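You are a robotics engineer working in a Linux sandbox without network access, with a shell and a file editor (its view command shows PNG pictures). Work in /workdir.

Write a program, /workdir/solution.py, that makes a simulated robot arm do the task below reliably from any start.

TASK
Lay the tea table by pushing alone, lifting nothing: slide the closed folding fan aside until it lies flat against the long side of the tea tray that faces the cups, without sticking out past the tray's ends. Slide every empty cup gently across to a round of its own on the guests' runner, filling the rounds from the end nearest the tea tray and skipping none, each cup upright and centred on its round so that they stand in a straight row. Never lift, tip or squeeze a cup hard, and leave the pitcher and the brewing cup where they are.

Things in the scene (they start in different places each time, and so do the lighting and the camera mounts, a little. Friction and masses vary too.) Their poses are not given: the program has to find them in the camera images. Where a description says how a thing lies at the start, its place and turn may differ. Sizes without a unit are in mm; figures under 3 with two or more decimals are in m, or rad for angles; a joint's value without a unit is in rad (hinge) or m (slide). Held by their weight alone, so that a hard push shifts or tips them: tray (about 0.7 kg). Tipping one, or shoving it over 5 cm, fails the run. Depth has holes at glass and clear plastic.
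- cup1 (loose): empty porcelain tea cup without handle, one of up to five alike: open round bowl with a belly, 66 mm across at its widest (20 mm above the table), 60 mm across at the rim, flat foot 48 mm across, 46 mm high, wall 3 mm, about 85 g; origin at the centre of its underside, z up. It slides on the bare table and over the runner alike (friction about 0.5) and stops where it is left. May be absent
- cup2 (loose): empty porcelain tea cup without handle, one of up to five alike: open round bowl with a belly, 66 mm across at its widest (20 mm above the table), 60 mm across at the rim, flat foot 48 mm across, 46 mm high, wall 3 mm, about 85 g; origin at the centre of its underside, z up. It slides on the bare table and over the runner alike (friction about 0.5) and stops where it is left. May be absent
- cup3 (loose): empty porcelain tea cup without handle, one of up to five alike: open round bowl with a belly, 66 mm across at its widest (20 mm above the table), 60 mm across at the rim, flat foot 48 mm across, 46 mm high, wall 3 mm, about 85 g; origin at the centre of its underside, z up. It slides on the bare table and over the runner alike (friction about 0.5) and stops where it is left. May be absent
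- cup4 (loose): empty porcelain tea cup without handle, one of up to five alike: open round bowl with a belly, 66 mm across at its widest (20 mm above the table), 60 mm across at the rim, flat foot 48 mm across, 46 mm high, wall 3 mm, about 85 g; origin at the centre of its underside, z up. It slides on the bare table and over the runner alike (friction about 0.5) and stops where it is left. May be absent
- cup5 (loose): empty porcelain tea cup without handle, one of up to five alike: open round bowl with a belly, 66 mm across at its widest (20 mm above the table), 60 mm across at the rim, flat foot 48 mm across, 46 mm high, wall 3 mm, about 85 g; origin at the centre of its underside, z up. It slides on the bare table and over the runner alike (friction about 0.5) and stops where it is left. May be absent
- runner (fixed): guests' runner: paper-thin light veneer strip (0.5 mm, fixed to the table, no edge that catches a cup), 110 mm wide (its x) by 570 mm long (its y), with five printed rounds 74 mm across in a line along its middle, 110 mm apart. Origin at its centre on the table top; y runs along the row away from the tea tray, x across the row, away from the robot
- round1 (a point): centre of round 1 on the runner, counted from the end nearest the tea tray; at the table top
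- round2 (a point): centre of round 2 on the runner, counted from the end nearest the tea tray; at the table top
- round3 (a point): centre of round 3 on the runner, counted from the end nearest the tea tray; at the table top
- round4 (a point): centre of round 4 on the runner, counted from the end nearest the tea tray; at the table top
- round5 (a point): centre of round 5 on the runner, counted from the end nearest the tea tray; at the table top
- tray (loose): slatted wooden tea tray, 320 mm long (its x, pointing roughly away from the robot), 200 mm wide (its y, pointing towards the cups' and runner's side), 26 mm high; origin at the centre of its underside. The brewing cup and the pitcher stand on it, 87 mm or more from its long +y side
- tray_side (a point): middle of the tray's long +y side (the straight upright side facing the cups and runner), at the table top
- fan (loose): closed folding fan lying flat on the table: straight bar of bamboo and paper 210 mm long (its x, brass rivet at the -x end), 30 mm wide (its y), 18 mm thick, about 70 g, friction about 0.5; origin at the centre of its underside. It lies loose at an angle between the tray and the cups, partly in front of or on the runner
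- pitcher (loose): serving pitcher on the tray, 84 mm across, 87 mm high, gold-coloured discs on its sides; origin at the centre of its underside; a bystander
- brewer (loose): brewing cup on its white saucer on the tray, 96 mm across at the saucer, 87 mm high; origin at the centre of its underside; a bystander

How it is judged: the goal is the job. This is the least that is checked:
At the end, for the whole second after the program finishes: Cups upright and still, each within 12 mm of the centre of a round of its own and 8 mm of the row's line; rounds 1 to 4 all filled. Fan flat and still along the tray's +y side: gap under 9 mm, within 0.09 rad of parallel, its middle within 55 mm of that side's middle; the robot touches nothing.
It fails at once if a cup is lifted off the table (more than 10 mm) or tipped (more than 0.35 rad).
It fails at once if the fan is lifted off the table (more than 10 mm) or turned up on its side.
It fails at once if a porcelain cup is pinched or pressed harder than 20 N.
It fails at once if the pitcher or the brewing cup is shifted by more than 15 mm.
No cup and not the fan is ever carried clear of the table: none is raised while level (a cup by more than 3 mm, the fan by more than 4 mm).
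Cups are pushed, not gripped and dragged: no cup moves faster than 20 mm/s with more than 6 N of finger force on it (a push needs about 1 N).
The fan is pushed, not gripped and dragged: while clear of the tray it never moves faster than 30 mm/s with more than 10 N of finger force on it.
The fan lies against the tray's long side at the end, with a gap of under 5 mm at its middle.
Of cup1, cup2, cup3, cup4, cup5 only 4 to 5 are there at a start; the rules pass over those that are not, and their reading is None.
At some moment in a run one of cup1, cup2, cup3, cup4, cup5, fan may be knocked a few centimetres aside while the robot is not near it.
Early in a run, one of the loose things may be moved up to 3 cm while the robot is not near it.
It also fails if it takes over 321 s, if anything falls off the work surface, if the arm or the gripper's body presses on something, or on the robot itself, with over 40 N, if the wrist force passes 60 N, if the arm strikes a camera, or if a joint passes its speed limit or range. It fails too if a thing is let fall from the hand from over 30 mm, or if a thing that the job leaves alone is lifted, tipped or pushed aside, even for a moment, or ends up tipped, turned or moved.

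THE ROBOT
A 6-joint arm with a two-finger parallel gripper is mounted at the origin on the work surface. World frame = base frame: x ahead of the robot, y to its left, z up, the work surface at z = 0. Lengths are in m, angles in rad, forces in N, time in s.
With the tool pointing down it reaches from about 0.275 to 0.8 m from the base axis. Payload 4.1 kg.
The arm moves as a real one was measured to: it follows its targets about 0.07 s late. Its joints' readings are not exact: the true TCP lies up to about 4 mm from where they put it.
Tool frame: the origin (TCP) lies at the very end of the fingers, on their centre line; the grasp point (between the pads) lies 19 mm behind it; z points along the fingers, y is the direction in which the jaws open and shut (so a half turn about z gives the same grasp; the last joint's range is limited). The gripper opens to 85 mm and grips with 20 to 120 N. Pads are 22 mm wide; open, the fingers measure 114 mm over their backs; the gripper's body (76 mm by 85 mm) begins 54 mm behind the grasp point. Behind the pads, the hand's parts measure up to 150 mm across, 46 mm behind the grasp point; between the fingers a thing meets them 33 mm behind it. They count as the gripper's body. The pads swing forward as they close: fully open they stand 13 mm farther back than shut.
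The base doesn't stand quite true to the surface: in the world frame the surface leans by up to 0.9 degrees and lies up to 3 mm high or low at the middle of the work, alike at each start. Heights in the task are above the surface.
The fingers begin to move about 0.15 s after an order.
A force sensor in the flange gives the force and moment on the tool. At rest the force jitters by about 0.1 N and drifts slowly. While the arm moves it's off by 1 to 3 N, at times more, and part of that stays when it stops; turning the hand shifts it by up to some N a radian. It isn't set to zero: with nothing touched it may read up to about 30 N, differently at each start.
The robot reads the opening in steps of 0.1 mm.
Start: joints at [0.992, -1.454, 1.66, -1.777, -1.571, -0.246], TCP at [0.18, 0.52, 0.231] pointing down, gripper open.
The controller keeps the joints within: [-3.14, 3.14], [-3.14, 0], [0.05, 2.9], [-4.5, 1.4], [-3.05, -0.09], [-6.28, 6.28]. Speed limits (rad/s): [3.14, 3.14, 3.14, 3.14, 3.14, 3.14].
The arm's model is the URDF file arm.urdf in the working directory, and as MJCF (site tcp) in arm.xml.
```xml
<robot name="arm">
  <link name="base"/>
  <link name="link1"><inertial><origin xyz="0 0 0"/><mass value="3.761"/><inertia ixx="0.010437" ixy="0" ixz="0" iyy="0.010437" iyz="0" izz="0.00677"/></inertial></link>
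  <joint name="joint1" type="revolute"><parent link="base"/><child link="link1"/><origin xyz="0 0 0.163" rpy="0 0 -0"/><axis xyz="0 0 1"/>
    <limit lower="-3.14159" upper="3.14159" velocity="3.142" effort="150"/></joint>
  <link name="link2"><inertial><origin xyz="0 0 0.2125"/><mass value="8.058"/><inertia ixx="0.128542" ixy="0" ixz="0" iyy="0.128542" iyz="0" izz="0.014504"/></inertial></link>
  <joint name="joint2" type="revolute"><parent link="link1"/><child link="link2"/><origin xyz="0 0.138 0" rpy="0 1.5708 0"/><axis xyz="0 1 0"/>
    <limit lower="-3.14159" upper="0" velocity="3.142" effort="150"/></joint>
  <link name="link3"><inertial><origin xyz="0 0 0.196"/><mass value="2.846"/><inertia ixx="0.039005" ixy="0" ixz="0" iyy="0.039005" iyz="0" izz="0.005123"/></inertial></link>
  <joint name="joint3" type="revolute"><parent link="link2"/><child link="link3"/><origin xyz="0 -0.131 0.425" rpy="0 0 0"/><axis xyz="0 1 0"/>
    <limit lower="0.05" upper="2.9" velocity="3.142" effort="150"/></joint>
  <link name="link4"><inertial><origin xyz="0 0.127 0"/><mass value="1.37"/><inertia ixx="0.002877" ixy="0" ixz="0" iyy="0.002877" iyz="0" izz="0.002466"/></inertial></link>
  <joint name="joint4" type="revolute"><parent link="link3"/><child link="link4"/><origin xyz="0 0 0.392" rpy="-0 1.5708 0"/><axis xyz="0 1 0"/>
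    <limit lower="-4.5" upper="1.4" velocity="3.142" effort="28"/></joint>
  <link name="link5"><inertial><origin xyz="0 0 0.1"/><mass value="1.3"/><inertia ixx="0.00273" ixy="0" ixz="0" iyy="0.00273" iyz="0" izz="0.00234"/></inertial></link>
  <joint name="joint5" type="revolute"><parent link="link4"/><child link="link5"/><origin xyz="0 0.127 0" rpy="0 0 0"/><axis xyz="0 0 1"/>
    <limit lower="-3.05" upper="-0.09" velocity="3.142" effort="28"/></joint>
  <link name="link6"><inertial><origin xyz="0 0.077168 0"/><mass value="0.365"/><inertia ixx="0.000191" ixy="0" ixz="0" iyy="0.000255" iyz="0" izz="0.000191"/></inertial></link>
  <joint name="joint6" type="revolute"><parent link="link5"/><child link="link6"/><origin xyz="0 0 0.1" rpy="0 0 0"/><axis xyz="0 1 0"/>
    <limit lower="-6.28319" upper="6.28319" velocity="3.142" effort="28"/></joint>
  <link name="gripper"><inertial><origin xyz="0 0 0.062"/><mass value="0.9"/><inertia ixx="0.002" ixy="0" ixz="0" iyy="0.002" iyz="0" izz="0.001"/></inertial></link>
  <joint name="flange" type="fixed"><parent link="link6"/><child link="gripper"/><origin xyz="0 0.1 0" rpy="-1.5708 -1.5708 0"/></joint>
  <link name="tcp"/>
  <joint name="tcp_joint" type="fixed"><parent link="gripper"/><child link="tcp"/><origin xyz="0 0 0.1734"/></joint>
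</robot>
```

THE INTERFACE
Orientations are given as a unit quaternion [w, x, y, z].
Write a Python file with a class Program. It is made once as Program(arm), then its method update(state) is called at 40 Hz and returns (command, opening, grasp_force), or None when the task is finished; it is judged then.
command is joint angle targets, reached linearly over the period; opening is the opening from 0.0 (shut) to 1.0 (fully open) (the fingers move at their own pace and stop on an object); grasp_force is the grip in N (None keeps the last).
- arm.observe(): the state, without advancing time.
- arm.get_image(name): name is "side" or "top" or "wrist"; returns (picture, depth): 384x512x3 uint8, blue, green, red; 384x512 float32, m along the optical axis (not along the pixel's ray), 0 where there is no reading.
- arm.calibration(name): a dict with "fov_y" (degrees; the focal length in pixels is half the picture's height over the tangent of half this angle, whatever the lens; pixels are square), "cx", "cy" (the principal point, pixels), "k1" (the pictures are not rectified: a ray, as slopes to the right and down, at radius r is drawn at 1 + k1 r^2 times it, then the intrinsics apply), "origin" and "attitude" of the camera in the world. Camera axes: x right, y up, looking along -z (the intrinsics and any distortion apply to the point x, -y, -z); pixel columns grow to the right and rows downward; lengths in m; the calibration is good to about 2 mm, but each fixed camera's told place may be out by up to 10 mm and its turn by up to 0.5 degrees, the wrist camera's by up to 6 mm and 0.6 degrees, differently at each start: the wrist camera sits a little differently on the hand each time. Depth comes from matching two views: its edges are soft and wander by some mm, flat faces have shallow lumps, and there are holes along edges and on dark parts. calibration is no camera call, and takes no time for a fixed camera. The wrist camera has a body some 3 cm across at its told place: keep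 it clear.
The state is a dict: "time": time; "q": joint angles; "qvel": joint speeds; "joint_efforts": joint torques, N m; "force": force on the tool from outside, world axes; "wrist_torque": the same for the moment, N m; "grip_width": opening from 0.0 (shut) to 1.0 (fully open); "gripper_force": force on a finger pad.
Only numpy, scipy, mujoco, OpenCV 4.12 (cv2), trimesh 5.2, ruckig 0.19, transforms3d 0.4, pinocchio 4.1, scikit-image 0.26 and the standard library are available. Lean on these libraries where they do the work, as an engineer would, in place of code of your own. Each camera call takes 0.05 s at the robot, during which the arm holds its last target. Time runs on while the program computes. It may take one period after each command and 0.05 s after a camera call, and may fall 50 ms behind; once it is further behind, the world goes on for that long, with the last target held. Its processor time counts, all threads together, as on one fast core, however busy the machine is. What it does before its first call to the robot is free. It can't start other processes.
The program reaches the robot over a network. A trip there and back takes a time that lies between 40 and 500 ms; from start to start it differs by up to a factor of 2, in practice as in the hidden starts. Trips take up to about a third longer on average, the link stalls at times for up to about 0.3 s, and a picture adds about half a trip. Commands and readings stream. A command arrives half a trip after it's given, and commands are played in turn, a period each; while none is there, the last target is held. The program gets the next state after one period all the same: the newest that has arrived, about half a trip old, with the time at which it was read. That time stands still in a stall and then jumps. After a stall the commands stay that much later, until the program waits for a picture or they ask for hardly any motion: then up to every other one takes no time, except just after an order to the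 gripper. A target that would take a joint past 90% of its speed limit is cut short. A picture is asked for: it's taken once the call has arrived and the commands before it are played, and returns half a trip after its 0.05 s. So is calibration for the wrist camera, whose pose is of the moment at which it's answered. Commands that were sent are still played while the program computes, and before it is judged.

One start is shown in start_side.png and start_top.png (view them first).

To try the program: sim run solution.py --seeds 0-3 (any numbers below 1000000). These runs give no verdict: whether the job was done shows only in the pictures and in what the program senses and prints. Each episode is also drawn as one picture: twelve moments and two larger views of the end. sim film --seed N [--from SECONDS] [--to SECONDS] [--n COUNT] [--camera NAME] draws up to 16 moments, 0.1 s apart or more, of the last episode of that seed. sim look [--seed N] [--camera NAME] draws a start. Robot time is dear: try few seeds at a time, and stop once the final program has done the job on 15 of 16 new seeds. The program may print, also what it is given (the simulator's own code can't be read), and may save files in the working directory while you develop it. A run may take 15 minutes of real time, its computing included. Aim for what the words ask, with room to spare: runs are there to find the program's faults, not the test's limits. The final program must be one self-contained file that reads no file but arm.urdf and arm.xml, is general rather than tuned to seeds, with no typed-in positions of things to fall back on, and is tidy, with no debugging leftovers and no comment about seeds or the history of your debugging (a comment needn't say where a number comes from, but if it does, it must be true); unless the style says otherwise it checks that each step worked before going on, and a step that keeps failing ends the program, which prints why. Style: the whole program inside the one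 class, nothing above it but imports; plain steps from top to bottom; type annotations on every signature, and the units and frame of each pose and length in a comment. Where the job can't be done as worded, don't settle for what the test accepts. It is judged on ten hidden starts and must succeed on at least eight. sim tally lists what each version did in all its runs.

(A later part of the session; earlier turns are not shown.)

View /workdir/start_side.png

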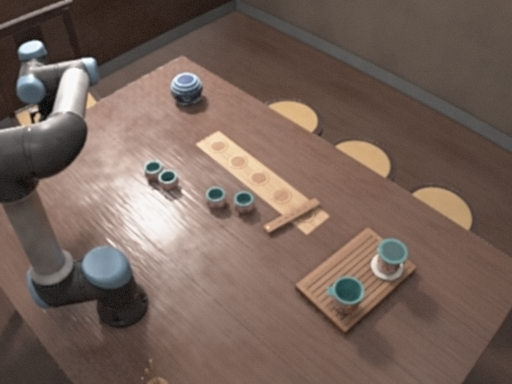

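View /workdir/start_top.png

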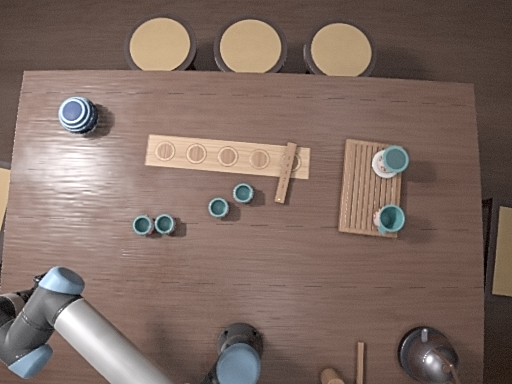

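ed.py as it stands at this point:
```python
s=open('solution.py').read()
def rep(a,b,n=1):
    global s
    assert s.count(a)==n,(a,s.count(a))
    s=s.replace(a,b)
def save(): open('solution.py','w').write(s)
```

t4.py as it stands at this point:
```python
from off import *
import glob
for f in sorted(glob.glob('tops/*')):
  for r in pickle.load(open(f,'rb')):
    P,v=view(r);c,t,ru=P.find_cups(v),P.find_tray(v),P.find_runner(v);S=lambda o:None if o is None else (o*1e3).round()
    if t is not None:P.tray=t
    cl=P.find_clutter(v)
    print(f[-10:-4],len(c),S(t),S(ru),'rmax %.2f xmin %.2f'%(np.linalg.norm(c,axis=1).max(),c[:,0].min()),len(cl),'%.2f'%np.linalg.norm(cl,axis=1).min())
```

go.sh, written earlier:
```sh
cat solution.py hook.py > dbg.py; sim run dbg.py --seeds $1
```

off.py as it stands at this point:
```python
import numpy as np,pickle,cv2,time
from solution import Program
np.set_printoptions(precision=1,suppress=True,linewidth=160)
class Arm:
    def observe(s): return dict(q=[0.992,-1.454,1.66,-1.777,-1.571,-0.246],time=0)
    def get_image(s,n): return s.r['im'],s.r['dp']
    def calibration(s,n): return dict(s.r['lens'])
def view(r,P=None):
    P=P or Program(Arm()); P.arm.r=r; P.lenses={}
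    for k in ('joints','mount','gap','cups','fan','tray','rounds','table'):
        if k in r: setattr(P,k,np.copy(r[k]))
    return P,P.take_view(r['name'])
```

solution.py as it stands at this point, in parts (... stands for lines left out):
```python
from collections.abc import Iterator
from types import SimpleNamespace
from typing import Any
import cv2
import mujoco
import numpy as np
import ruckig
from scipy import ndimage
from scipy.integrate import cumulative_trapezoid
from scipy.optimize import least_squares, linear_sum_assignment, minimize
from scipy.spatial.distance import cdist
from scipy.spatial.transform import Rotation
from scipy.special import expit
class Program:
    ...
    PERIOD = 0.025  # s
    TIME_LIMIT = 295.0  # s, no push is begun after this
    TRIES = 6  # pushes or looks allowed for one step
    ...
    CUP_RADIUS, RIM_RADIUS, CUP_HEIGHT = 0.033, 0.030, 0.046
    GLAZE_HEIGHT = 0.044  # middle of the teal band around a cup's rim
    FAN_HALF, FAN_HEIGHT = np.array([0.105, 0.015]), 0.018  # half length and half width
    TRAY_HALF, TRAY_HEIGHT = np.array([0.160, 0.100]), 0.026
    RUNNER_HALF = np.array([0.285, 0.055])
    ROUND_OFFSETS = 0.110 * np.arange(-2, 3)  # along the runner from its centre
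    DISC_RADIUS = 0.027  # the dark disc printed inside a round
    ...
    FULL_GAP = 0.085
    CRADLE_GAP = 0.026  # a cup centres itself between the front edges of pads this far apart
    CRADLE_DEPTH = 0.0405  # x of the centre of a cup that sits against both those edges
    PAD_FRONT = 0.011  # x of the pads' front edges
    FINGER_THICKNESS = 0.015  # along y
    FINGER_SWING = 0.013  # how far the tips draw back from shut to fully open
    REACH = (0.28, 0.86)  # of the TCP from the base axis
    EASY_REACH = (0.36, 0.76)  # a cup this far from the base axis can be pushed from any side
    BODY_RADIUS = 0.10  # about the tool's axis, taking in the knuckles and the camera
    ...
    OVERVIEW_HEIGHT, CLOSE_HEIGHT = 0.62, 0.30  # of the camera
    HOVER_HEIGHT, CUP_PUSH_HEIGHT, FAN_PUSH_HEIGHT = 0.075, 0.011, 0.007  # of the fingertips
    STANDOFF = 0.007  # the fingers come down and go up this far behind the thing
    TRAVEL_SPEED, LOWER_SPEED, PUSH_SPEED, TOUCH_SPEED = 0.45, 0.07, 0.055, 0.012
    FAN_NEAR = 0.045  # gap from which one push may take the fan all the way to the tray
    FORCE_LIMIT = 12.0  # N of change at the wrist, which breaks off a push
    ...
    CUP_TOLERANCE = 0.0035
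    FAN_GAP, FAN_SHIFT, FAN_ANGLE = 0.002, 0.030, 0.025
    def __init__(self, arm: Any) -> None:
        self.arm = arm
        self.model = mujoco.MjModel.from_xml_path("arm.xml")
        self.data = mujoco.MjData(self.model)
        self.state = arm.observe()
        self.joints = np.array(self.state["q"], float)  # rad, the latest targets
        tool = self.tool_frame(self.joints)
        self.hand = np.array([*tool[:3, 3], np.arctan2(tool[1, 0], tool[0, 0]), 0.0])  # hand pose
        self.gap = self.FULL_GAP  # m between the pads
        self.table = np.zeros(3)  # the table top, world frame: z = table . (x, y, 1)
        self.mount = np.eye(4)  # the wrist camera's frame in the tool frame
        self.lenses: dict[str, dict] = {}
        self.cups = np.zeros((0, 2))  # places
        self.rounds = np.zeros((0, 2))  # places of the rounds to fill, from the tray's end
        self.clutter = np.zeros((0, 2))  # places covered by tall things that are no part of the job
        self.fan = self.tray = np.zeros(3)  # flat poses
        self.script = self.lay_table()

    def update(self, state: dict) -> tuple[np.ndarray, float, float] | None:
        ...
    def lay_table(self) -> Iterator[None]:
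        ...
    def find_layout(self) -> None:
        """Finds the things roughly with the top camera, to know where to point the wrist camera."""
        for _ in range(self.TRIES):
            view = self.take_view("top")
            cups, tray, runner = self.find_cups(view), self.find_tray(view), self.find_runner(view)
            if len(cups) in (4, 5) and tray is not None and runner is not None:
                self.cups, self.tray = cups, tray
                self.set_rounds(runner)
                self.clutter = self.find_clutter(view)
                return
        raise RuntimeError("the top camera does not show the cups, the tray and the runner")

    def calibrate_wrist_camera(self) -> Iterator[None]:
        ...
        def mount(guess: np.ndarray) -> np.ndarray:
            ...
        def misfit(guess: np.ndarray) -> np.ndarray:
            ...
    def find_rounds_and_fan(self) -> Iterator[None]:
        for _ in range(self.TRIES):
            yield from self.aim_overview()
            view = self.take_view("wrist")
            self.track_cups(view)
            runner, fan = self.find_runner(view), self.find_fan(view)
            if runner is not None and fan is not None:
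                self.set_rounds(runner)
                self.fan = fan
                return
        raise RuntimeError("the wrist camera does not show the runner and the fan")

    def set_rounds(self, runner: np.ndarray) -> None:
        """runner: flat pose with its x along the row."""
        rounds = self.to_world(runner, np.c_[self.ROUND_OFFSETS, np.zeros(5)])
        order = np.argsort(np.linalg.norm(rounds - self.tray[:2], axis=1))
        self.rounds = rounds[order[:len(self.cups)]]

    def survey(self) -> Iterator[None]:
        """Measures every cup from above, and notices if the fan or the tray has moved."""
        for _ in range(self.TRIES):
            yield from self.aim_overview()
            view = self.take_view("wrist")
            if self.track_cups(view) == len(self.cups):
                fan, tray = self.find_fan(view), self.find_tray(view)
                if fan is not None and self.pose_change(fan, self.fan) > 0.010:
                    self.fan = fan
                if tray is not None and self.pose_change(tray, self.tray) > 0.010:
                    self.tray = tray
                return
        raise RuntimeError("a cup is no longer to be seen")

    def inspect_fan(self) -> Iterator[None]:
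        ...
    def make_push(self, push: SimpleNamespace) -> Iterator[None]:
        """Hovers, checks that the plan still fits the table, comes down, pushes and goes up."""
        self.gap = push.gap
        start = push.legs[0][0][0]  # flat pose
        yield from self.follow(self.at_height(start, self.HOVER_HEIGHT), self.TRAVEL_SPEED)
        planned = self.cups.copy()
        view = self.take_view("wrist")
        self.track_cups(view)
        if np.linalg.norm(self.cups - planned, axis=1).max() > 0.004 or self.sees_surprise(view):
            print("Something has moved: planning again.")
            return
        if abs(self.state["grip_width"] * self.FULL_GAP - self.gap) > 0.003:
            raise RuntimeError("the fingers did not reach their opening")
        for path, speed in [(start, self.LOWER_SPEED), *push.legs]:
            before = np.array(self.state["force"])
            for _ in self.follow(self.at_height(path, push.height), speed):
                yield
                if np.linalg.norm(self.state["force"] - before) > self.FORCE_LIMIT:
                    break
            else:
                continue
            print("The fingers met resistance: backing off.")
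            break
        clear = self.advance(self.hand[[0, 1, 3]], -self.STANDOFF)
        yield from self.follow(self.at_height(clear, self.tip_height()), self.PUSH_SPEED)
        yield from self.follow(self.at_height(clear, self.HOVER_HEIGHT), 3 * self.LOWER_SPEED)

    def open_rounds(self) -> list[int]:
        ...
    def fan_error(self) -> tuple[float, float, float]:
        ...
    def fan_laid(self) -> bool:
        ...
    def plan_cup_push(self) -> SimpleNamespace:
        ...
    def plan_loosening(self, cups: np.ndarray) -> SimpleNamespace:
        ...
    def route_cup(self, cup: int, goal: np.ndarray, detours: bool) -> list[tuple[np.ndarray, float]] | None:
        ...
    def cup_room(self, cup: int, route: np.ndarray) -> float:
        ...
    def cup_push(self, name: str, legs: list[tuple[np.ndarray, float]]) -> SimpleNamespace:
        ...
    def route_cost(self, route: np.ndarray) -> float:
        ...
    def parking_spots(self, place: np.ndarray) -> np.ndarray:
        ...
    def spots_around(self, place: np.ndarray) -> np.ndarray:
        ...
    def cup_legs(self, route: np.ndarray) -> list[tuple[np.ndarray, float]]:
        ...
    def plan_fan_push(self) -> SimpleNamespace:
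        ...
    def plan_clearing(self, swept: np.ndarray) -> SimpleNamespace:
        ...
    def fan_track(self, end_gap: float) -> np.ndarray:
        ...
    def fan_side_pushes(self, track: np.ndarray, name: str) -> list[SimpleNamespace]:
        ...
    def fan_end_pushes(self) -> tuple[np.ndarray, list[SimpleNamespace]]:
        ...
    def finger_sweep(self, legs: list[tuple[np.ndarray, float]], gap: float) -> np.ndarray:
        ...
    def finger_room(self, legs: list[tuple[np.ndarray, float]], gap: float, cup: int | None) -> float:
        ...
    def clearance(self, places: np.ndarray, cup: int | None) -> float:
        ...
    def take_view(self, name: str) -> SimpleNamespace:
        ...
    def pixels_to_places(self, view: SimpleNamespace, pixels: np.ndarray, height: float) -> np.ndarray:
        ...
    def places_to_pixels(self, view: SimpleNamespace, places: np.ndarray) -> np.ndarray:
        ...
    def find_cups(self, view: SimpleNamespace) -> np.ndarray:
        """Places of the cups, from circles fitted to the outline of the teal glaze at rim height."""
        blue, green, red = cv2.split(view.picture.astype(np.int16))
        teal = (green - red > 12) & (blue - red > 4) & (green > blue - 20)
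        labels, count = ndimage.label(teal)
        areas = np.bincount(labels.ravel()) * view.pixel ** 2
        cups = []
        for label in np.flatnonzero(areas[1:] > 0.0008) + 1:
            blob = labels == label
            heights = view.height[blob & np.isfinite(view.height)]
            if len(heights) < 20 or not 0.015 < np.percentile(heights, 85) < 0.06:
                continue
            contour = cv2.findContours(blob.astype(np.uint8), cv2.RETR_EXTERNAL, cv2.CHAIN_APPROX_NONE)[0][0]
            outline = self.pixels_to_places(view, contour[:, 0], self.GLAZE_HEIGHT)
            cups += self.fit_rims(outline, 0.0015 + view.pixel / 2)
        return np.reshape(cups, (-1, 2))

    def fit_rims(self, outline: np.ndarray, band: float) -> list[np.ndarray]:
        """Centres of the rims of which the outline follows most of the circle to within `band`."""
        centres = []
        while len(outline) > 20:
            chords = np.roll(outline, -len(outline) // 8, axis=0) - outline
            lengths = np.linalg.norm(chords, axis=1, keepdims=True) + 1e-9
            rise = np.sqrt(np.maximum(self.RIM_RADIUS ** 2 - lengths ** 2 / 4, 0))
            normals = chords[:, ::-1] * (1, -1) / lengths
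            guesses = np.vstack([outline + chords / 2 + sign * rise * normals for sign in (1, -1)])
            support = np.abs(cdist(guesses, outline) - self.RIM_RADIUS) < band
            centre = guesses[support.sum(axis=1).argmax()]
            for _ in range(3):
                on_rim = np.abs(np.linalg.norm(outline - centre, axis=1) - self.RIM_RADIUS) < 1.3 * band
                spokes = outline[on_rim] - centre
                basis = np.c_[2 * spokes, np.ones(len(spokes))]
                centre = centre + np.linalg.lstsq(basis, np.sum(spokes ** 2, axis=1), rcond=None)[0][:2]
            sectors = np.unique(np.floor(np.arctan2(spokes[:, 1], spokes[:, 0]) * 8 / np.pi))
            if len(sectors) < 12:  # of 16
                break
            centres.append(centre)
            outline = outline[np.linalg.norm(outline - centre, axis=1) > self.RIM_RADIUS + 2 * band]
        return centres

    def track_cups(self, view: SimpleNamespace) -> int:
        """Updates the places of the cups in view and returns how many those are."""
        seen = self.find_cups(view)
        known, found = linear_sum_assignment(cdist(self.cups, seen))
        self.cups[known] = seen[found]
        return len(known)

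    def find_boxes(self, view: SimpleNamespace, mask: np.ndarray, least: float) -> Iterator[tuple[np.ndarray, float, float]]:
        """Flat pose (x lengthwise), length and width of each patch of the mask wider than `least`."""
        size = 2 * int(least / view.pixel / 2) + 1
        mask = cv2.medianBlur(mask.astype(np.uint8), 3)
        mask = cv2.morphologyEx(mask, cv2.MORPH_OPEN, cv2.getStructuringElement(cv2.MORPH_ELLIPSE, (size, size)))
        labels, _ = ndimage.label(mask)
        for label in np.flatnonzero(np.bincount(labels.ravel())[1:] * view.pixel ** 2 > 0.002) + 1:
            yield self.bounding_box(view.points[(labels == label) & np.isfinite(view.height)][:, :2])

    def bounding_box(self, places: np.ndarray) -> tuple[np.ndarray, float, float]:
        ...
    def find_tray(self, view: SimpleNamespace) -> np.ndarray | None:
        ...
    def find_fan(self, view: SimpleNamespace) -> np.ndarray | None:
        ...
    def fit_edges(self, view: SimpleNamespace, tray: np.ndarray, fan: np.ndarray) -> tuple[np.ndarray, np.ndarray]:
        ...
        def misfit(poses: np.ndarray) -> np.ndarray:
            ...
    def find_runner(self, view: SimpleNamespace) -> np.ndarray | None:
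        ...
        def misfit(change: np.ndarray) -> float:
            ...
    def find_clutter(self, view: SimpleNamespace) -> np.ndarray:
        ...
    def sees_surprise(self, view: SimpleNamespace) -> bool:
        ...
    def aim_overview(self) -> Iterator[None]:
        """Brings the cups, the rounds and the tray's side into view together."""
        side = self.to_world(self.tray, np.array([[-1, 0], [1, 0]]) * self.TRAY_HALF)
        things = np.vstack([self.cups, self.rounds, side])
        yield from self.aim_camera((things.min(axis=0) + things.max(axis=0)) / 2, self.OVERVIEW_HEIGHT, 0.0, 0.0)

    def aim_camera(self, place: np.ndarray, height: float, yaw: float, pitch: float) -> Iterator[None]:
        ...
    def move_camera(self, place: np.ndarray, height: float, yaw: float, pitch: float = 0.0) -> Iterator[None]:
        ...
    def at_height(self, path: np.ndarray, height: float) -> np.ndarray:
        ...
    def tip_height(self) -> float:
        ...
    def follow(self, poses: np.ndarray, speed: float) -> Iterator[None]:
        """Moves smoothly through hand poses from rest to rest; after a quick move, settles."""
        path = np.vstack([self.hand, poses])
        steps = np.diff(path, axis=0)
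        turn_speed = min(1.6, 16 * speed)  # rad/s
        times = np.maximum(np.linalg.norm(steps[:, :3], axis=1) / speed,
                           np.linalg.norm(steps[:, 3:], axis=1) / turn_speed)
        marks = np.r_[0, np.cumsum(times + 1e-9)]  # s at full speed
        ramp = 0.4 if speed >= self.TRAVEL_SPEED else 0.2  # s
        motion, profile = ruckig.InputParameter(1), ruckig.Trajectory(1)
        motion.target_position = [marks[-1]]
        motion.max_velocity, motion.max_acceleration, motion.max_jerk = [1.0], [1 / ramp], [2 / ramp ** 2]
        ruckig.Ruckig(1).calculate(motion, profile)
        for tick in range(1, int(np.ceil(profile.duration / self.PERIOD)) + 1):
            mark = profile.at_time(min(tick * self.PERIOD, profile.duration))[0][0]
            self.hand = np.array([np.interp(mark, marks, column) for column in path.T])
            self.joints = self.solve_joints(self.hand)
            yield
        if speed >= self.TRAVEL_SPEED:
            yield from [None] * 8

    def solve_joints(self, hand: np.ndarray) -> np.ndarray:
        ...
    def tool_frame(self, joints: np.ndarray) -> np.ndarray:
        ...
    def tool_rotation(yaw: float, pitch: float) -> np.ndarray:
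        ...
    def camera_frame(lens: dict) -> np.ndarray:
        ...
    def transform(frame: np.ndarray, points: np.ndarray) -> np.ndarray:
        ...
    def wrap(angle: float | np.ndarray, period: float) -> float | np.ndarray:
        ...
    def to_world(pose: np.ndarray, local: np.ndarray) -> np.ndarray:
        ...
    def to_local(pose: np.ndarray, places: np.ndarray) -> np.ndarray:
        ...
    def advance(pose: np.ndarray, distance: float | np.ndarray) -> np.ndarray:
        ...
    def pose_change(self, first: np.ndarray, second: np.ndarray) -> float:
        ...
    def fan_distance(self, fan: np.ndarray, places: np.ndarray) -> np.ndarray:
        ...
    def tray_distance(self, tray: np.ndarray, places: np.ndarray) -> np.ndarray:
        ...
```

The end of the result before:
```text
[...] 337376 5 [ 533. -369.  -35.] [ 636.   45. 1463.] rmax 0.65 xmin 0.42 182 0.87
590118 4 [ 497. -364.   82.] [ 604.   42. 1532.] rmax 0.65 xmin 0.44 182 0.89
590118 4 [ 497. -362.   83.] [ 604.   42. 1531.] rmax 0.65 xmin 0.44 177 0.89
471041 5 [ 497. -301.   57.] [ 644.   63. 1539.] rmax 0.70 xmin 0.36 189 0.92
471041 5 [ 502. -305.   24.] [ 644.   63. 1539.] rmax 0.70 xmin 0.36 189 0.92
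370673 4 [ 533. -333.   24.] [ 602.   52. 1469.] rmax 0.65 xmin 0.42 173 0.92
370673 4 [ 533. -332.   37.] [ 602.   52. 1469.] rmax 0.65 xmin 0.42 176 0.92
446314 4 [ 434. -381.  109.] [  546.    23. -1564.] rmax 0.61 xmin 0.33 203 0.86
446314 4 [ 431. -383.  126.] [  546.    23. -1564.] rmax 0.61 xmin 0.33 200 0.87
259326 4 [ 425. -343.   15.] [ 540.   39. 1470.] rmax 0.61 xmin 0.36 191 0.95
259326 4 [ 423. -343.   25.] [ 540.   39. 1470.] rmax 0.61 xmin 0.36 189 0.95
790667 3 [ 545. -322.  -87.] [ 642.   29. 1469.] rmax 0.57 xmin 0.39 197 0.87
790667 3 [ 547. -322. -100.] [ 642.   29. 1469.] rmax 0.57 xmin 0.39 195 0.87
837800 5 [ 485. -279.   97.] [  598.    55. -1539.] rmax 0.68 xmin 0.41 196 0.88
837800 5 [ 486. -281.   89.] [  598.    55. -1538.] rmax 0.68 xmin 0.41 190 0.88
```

```bash
cd /workdir; cat > t5.py <<'E'
from off import *
import glob
from scipy import ndimage
o=[]
for k in ('995697','790667'):
    r=pickle.load(open(glob.glob(f'tops/*{k}.pkl')[0],'rb'))[0];P,v=view(r)
    b,g,rr=cv2.split(v.picture.astype(np.int16));teal=(g-rr>12)&(b-rr>4)&(g>b-20)
    l,n=ndimage.label(teal)
    for i in range(1,n+1):
        a=(l==i).sum()*v.pixel**2
        if a>5e-4:print(np.argwhere(l==i).mean(0),round(a*1e4),np.nanpercentile(v.height[l==i],85).round(3))
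    im=v.picture[110:260,90:290];o.append(np.hstack([im,np.dstack([teal[110:260,90:290].astype('uint8')*255]*3)]));print(P.find_cups(v)*1e3)
cv2.imwrite('m.png',cv2.resize(np.vstack(o),None,fx=3.5,fy=3.5,interpolation=0))
E
python t5.py
```

View /workdir/m.png

```text
[103.4  86. ] 13 0.095
[149.2 368.4] 61 0.116
[164.5 131.7] 27 0.039
[181.3 109.3] 27 0.034
[196.2 373.3] 65 0.105
[203.  178.6] 25 0.031
[208.5 131. ] 28 0.033
[286.7  56.2] 42 0.538
[358.8 240.6] 27 0.225
[365.3  22.7] 50 0.545
[371.7 211.6] 5 0.23
[[598.1 358. ]
 [539.9 432.4]
 [449.1 352.7]]
[119.1  79.6] 30 0.098
[153.6 386.4] 62 0.115
[169.4 160.8] 24 0.031
[207.2 383.5] 66 0.1
[204.5 188.2] 28 0.032
[218.2 128.3] 28 0.034
[234.5 161.8] 30 0.032
[293.8  46.3] 51 0.542
[361.1 237.1] 28 0.221
[371.   28.7] 31 0.537
[[483.7 160. ]
 [442.  356.1]
 [387.8 246.1]]
```

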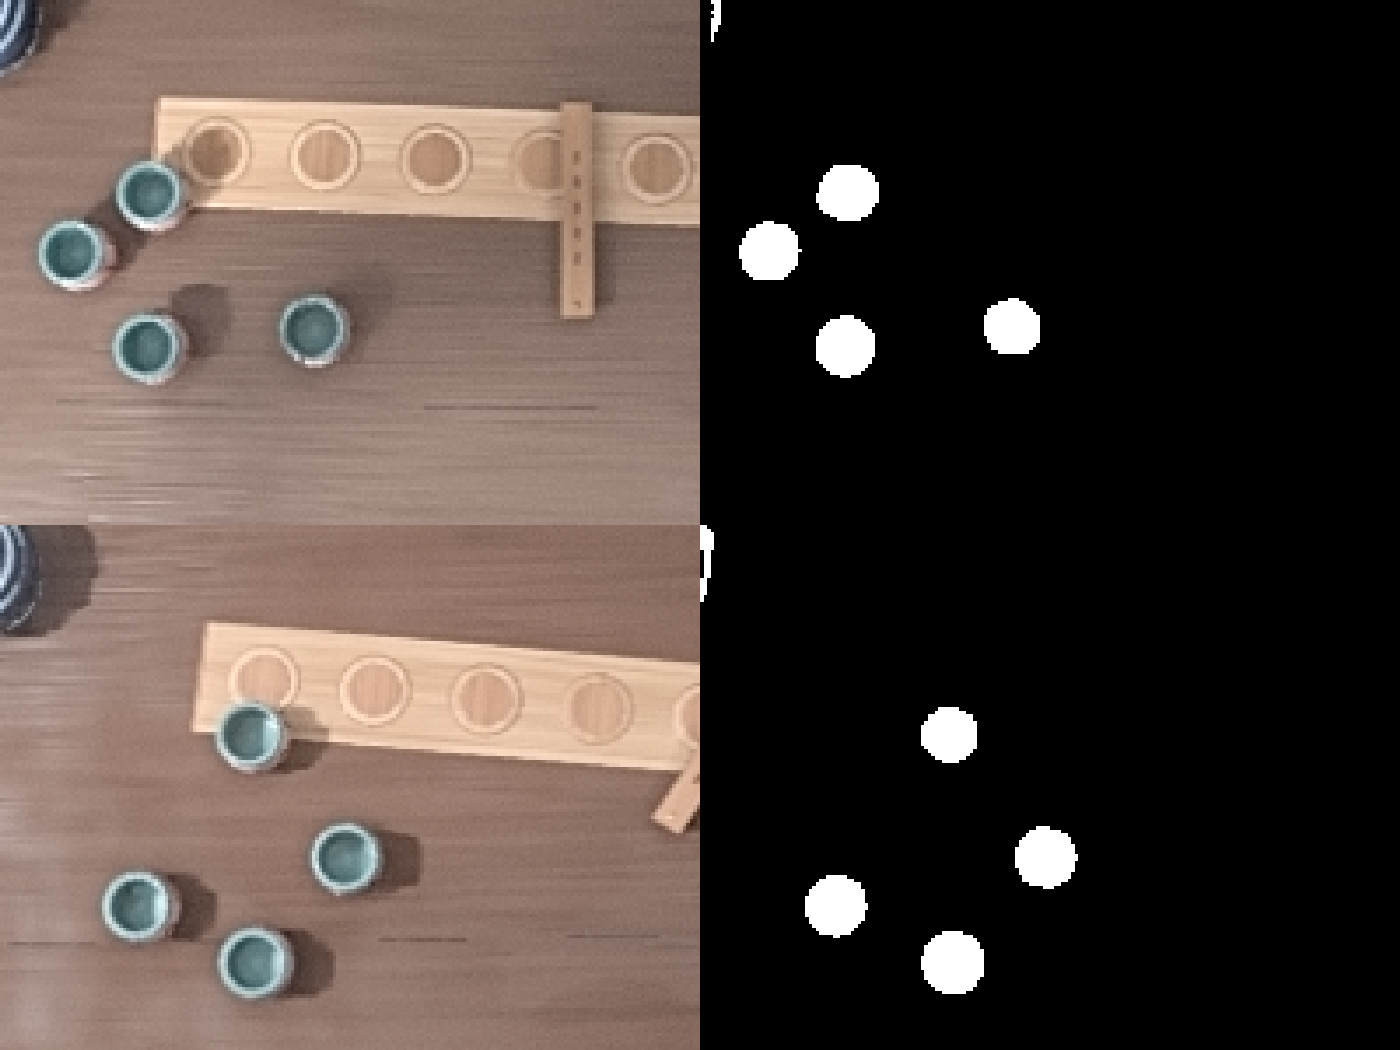

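```bash
cd /workdir; python - <<'E'
from ed import *
import ed
s=ed.s
a=s.index("    def fit_rims("); b=s.index("    def find_boxes(")
ed.s=s[:a]+'''    def fit_rims(self, outline: np.ndarray, pixel: float) -> list[np.ndarray]:
        """Centres of the rims that an outline of pixels of this size follows most of the way round."""
        radius, band = self.RIM_RADIUS - pixel / 2, 0.002 + 0.7 * pixel
        centres = []
        while len(outline) > 20:
            chords = np.roll(outline, -len(outline) // 8, axis=0) - outline
            lengths = np.linalg.norm(chords, axis=1, keepdims=True) + 1e-9
            rise = np.sqrt(np.maximum(radius ** 2 - lengths ** 2 / 4, 0))
            normals = chords[:, ::-1] * (1, -1) / lengths
            guesses = np.vstack([outline + chords / 2 + sign * rise * normals for sign in (1, -1)])
            centre = guesses[np.sum(np.abs(cdist(guesses, outline) - radius) < band, axis=1).argmax()]
            for _ in range(3):
                spokes = outline[np.abs(np.linalg.norm(outline - centre, axis=1) - radius) < band] - centre
                basis = np.c_[2 * spokes, np.ones(len(spokes))]
                centre = centre + np.linalg.lstsq(basis, np.sum(spokes ** 2, axis=1), rcond=None)[0][:2]
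            sectors = np.unique(np.floor(np.arctan2(spokes[:, 1], spokes[:, 0]) * 8 / np.pi))
            if len(sectors) < 12:  # of 16
                break
            centres.append(centre)
            outline = outline[np.linalg.norm(outline - centre, axis=1) > radius + 1.5 * band]
        return centres

    def track_cups(self, view: SimpleNamespace) -> int:
        """Updates the places of the cups in view, adds any that were missed, and counts those in view."""
        seen = self.find_cups(view)
        known, found = linear_sum_assignment(cdist(self.cups, seen))
        self.cups[known] = seen[found]
        self.cups = np.vstack([self.cups, np.delete(seen, found, axis=0)])
        return len(seen)

'''+s[b:]
rep("self.fit_rims(outline, 0.0015 + view.pixel / 2)","self.fit_rims(outline, view.pixel)")
rep("if len(cups) in (4, 5) and tray","if len(cups) >= 3 and tray")
rep("""        self.rounds = np.zeros((0, 2))  # places of the rounds to fill, from the tray's end""","""        self.row = np.zeros((5, 2))  # places of the rounds, from the tray's end""")
rep("""        order = np.argsort(np.linalg.norm(rounds - self.tray[:2], axis=1))
        self.rounds = rounds[order[:len(self.cups)]]
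""","""        self.row = rounds[np.argsort(np.linalg.norm(rounds - self.tray[:2], axis=1))]

    @property
    def rounds(self) -> np.ndarray:
        \"\"\"Places of the rounds to fill.\"\"\"
        return self.row[:len(self.cups)]
""")
rep("self.set_rounds(","self.set_row(",2);rep("def set_rounds(","def set_row(")
rep("things = np.vstack([self.cups, self.rounds, side])","things = np.vstack([self.cups, self.row, side])")
rep("if self.track_cups(view) == len(self.cups):","if self.track_cups(view) == len(self.cups) and len(self.cups) in (4, 5):")
rep('"a cup is no longer to be seen"','"the wrist camera does not show all the cups"')
rep("""        if np.linalg.norm(self.cups - planned, axis=1).max() > 0.004 or""","""        if cdist(self.cups, planned).min(axis=1).max() > 0.004 or""")
rep("turn_speed = min(1.6,","turn_speed = min(1.3,")
save()
E
sed -i "s/'tray','rounds',/'tray',/" off.py; sed -i 's/set_rounds/set_row/' plantest.py; python t4.py | cut -c8-9 | tr -d '\n'; echo; sh go.sh 6,11,12,21
```

```text
5 5 5 5 4 4 5 5 4 4 5 5 4 4 5 5 4 4 5 5 5 5 5 5 5 5 4 4 5 5 4 4 4 4 4 4 4 4 5 5 
seed 6: ran (106.43 s, 0.29 s of it while the program computed)
  peaks (forces smoothed over 0.04 s; joint_speed as a share of its limit): {'wrist_N': 4.63, 'joint_speed': 0.6}
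  printed:
    calib t 10.2083 table [10.1 -2.5  0. ] z(.55,0) 5.6 mount [  76.2   11.3 -139.5] tops 1
       fan err [  4.3 210.   52.9] tray [ 580.5 -281.4  -41.5]
     15.5 s: fan towards the tray
       legs 3 len 0.192 hover shift 0.0 pad force 0.1
       moved [0.2, 0.1, 0.4, 65.8]
       fan err [ -0.3  25.2 -10.8] tray [ 580.5 -281.3  -42. ]
     29.7 s: fan against the tray
       legs 3 len 0.033 hover shift 0.0 pad force 1.0
       fan err [ 0.3  0.4 -1.3] tray [ 580.4 -281.2  -42.8]
     41.1 s: cup to round 1
       legs 2 len 0.374 hover shift 0.9 pad force 0.2
       along/lat [-1.1  1.6] yaw -1.1
       moved [0.0, 0.3, 365.4, 0.3]
     55.6 s: cup to round 2
       legs 5 len 0.387 hover shift 0.7 pad force 0.2
       along/lat [-1.3 -0.9] yaw -1.44
       moved [380.9, 0.4, 0.1, 0.6]
     72.7 s: cup to round 3
       legs 2 len 0.381 hover shift 1.1 pad force 0.1
       along/lat [-0.5 -0.8] yaw -1.08
       moved [0.1, 1.0, 0.1, 373.5]
     87.5 s: cup to round 4
       legs 2 len 0.264 hover shift 0.0 pad force 0.2
       along/lat [0.4 0.5] yaw -1.15
       moved [0.0, 257.3, 0.2, 0.4]
       fan err [ 0.2  0.3 -0.5] tray [ 580.5 -281.1  -42.6]
    Laid. Cups [2.  1.3 0.9 0.9] mm off their rounds; fan 0.3 mm from the tray, 0 mm off its middle, -0.001 rad off parallel.
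    saved data/r214766686.pkl
seed 11: ran (99.99 s, 0.27 s of it while the program computed)
  peaks (forces smoothed over 0.04 s; joint_speed as a share of its limit): {'wrist_N': 3.41, 'joint_speed': 0.75}
  printed:
    calib t 10.175 table [ 9.4 -2.  -0.4] z(.55,0) 4.8 mount [  81.3   12.9 -145.6] tops 1
       fan err [ 76.3 185.9  14.1] tray [ 376.3 -262.4  -91.4]
     15.5 s: fan towards the tray
       legs 3 len 0.175 hover shift 0.0 pad force 0.1
       moved [0.2, 52.6, 0.6, 0.3]
       fan err [26.1 25.6 -6.7] tray [ 376.6 -262.5  -93.1]
     29.6 s: fan against the tray
       legs 3 len 0.034 hover shift 0.0 pad force 1.7
       fan err [19.   0.4  0.9] tray [ 376.  -262.3  -92.3]
     41.2 s: cup to round 1
       legs 2 len 0.3 hover shift 2.0 pad force 0.2
       along/lat [-1.7 -1.3] yaw -1.34
       moved [0.6, 2.2, 290.8, 0.2]
     54.3 s: cup to round 2
       legs 2 len 0.284 hover shift 1.0 pad force 0.1
       along/lat [-0.7  0.1] yaw -1.52
       moved [0.1, 276.6, 0.1, 1.0]
     67.5 s: cup to round 3
       legs 2 len 0.319 hover shift 0.4 pad force 0.1
       along/lat [-0.9 -1.1] yaw -0.99
       moved [0.2, 0.1, 0.1, 310.2]
     81.1 s: cup to round 4
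       legs 2 len 0.246 hover shift 0.8 pad force 0.1
       along/lat [-0.2  0.1] yaw -1.34
       moved [238.3, 0.1, 0.3, 0.4]
       fan err [19.   0.3  0.4] tray [ 375.9 -262.4  -92.9]
    Laid. Cups [2.  0.3 1.2 0.4] mm off their rounds; fan 0.3 mm from the tray, 19 mm off its middle, 0.000 rad off parallel.
    saved data/r214757902.pkl
seed 12: ran (110.5 s, 0.29 s of it while the program computed)
  peaks (forces smoothed over 0.04 s; joint_speed as a share of its limit): {'wrist_N': 4.61, 'joint_speed': 0.7}
  printed:
    calib t 10.35 table [ 9.5 -1.9  0.2] z(.55,0) 5.4 mount [  74.7   13.1 -141.2] tops 1
       fan err [ 23.4 131.5 252.1] tray [ 436.5 -267.7  -95.7]
     15.8 s: fan towards the tray
       legs 3 len 0.114 hover shift 0.0 pad force 0.2
       moved [0.1, 73.9, 0.3, 0.4, 0.4]
       fan err [-0.1 24.9 -7.4] tray [ 436.8 -267.6  -95.7]
     29.0 s: fan against the tray
       legs 3 len 0.032 hover shift 0.0 pad force 1.8
       fan err [0.7 0.4 2.3] tray [ 436.5 -267.8  -97.1]
     40.6 s: cup to round 1
       legs 5 len 0.268 hover shift 1.1 pad force 0.1
       along/lat [-0.9 -0.5] yaw -1.28
       moved [0.1, 0.2, 278.6, 1.3, 0.1]
     57.5 s: cup to round 2
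       legs 2 len 0.277 hover shift 2.3 pad force 0.2
       along/lat [-1.2 -1.9] yaw -0.9
       moved [0.4, 0.1, 0.2, 267.5, 2.9]
     70.3 s: cup to round 3
       legs 2 len 0.301 hover shift 1.3 pad force 0.1
       along/lat [-0.3 -1. ] yaw -0.68
       moved [0.7, 0.2, 0.2, 0.2, 292.4]
     83.6 s: cup to round 4
       legs 2 len 0.134 hover shift 1.2 pad force 0.2
       along/lat [0. 1.] yaw -1.03
       moved [0.6, 125.9, 0.0, 0.1, 0.1]
     94.0 s: cup to round 5
       legs 2 len 0.103 hover shift 1.1 pad force 0.1
       along/lat [0.1 1.4] yaw -1.28
       moved [95.3, 0.1, 0.1, 0.1, 0.1]
       fan err [1.3 0.4 1.4] tray [ 436.  -267.7  -95.6]
    Laid. Cups [1.1 1.9 0.8 1.4 1.5] mm off their rounds; fan 0.4 mm from the tray, 1 mm off its middle, 0.001 rad off parallel.
    saved data/r214766313.pkl
seed 21: ran (102.06 s, 0.26 s of it while the program computed)
  peaks (forces smoothed over 0.04 s; joint_speed as a share of its limit): {'wrist_N': 4.17, 'joint_speed': 0.65}
  printed:
    calib t 10.4 table [ 9.9 -2.3 -0.3] z(.55,0) 5.1 mount [  74.9   14.1 -142.4] tops 1
       fan err [  41.1  112.  -522.1] tray [ 538.1 -336.3  -95.9]
     15.8 s: fan towards the tray
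       legs 3 len 0.106 hover shift 0.0 pad force 0.1
       fan err [ 1.9 25.3 -7.6] tray [ 538.1 -336.3  -95.1]
     28.8 s: fan against the tray
       legs 3 len 0.033 hover shift 0.0 pad force 2.1
       fan err [ 0.3  0.6 -0.6] tray [ 538.1 -336.   -96.4]
     40.3 s: cup to round 1
       legs 2 len 0.382 hover shift 0.9 pad force 0.2
       along/lat [-0.5 -2.2] yaw -1.2
       moved [48.9, 374.5, 0.5, 0.0]
     55.0 s: cup to round 2
       legs 2 len 0.414 hover shift 2.4 pad force 0.2
       along/lat [-0.6 -1.4] yaw -0.93
       moved [0.1, 0.1, 2.5, 405.5]
     70.3 s: cup to round 3
       legs 2 len 0.209 hover shift 0.4 pad force 0.2
       along/lat [ 0.3 -2.5] yaw -1.6
       moved [202.4, 0.2, 0.3, 0.1]
     82.2 s: cup to round 4
       legs 2 len 0.31 hover shift 1.6 pad force 0.2
       along/lat [-0.5 -1.1] yaw -0.79
       moved [0.0, 0.1, 301.5, 0.0]
       fan err [ 0.4  0.5 -0.6] tray [ 538. -336.  -97.]
    Laid. Cups [2.3 1.6 2.3 0.9] mm off their rounds; fan 0.5 mm from the tray, 0 mm off its middle, -0.001 rad off parallel.
    saved data/r214760642.pkl
seed 6 drawn, picture: /workdir/pics/film_29_6.png
seed 11 drawn, picture: /workdir/pics/film_29_11.png
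seed 12 drawn, picture: /workdir/pics/film_29_12.png
seed 21 drawn, picture: /workdir/pics/film_29_21.png
4 run
```

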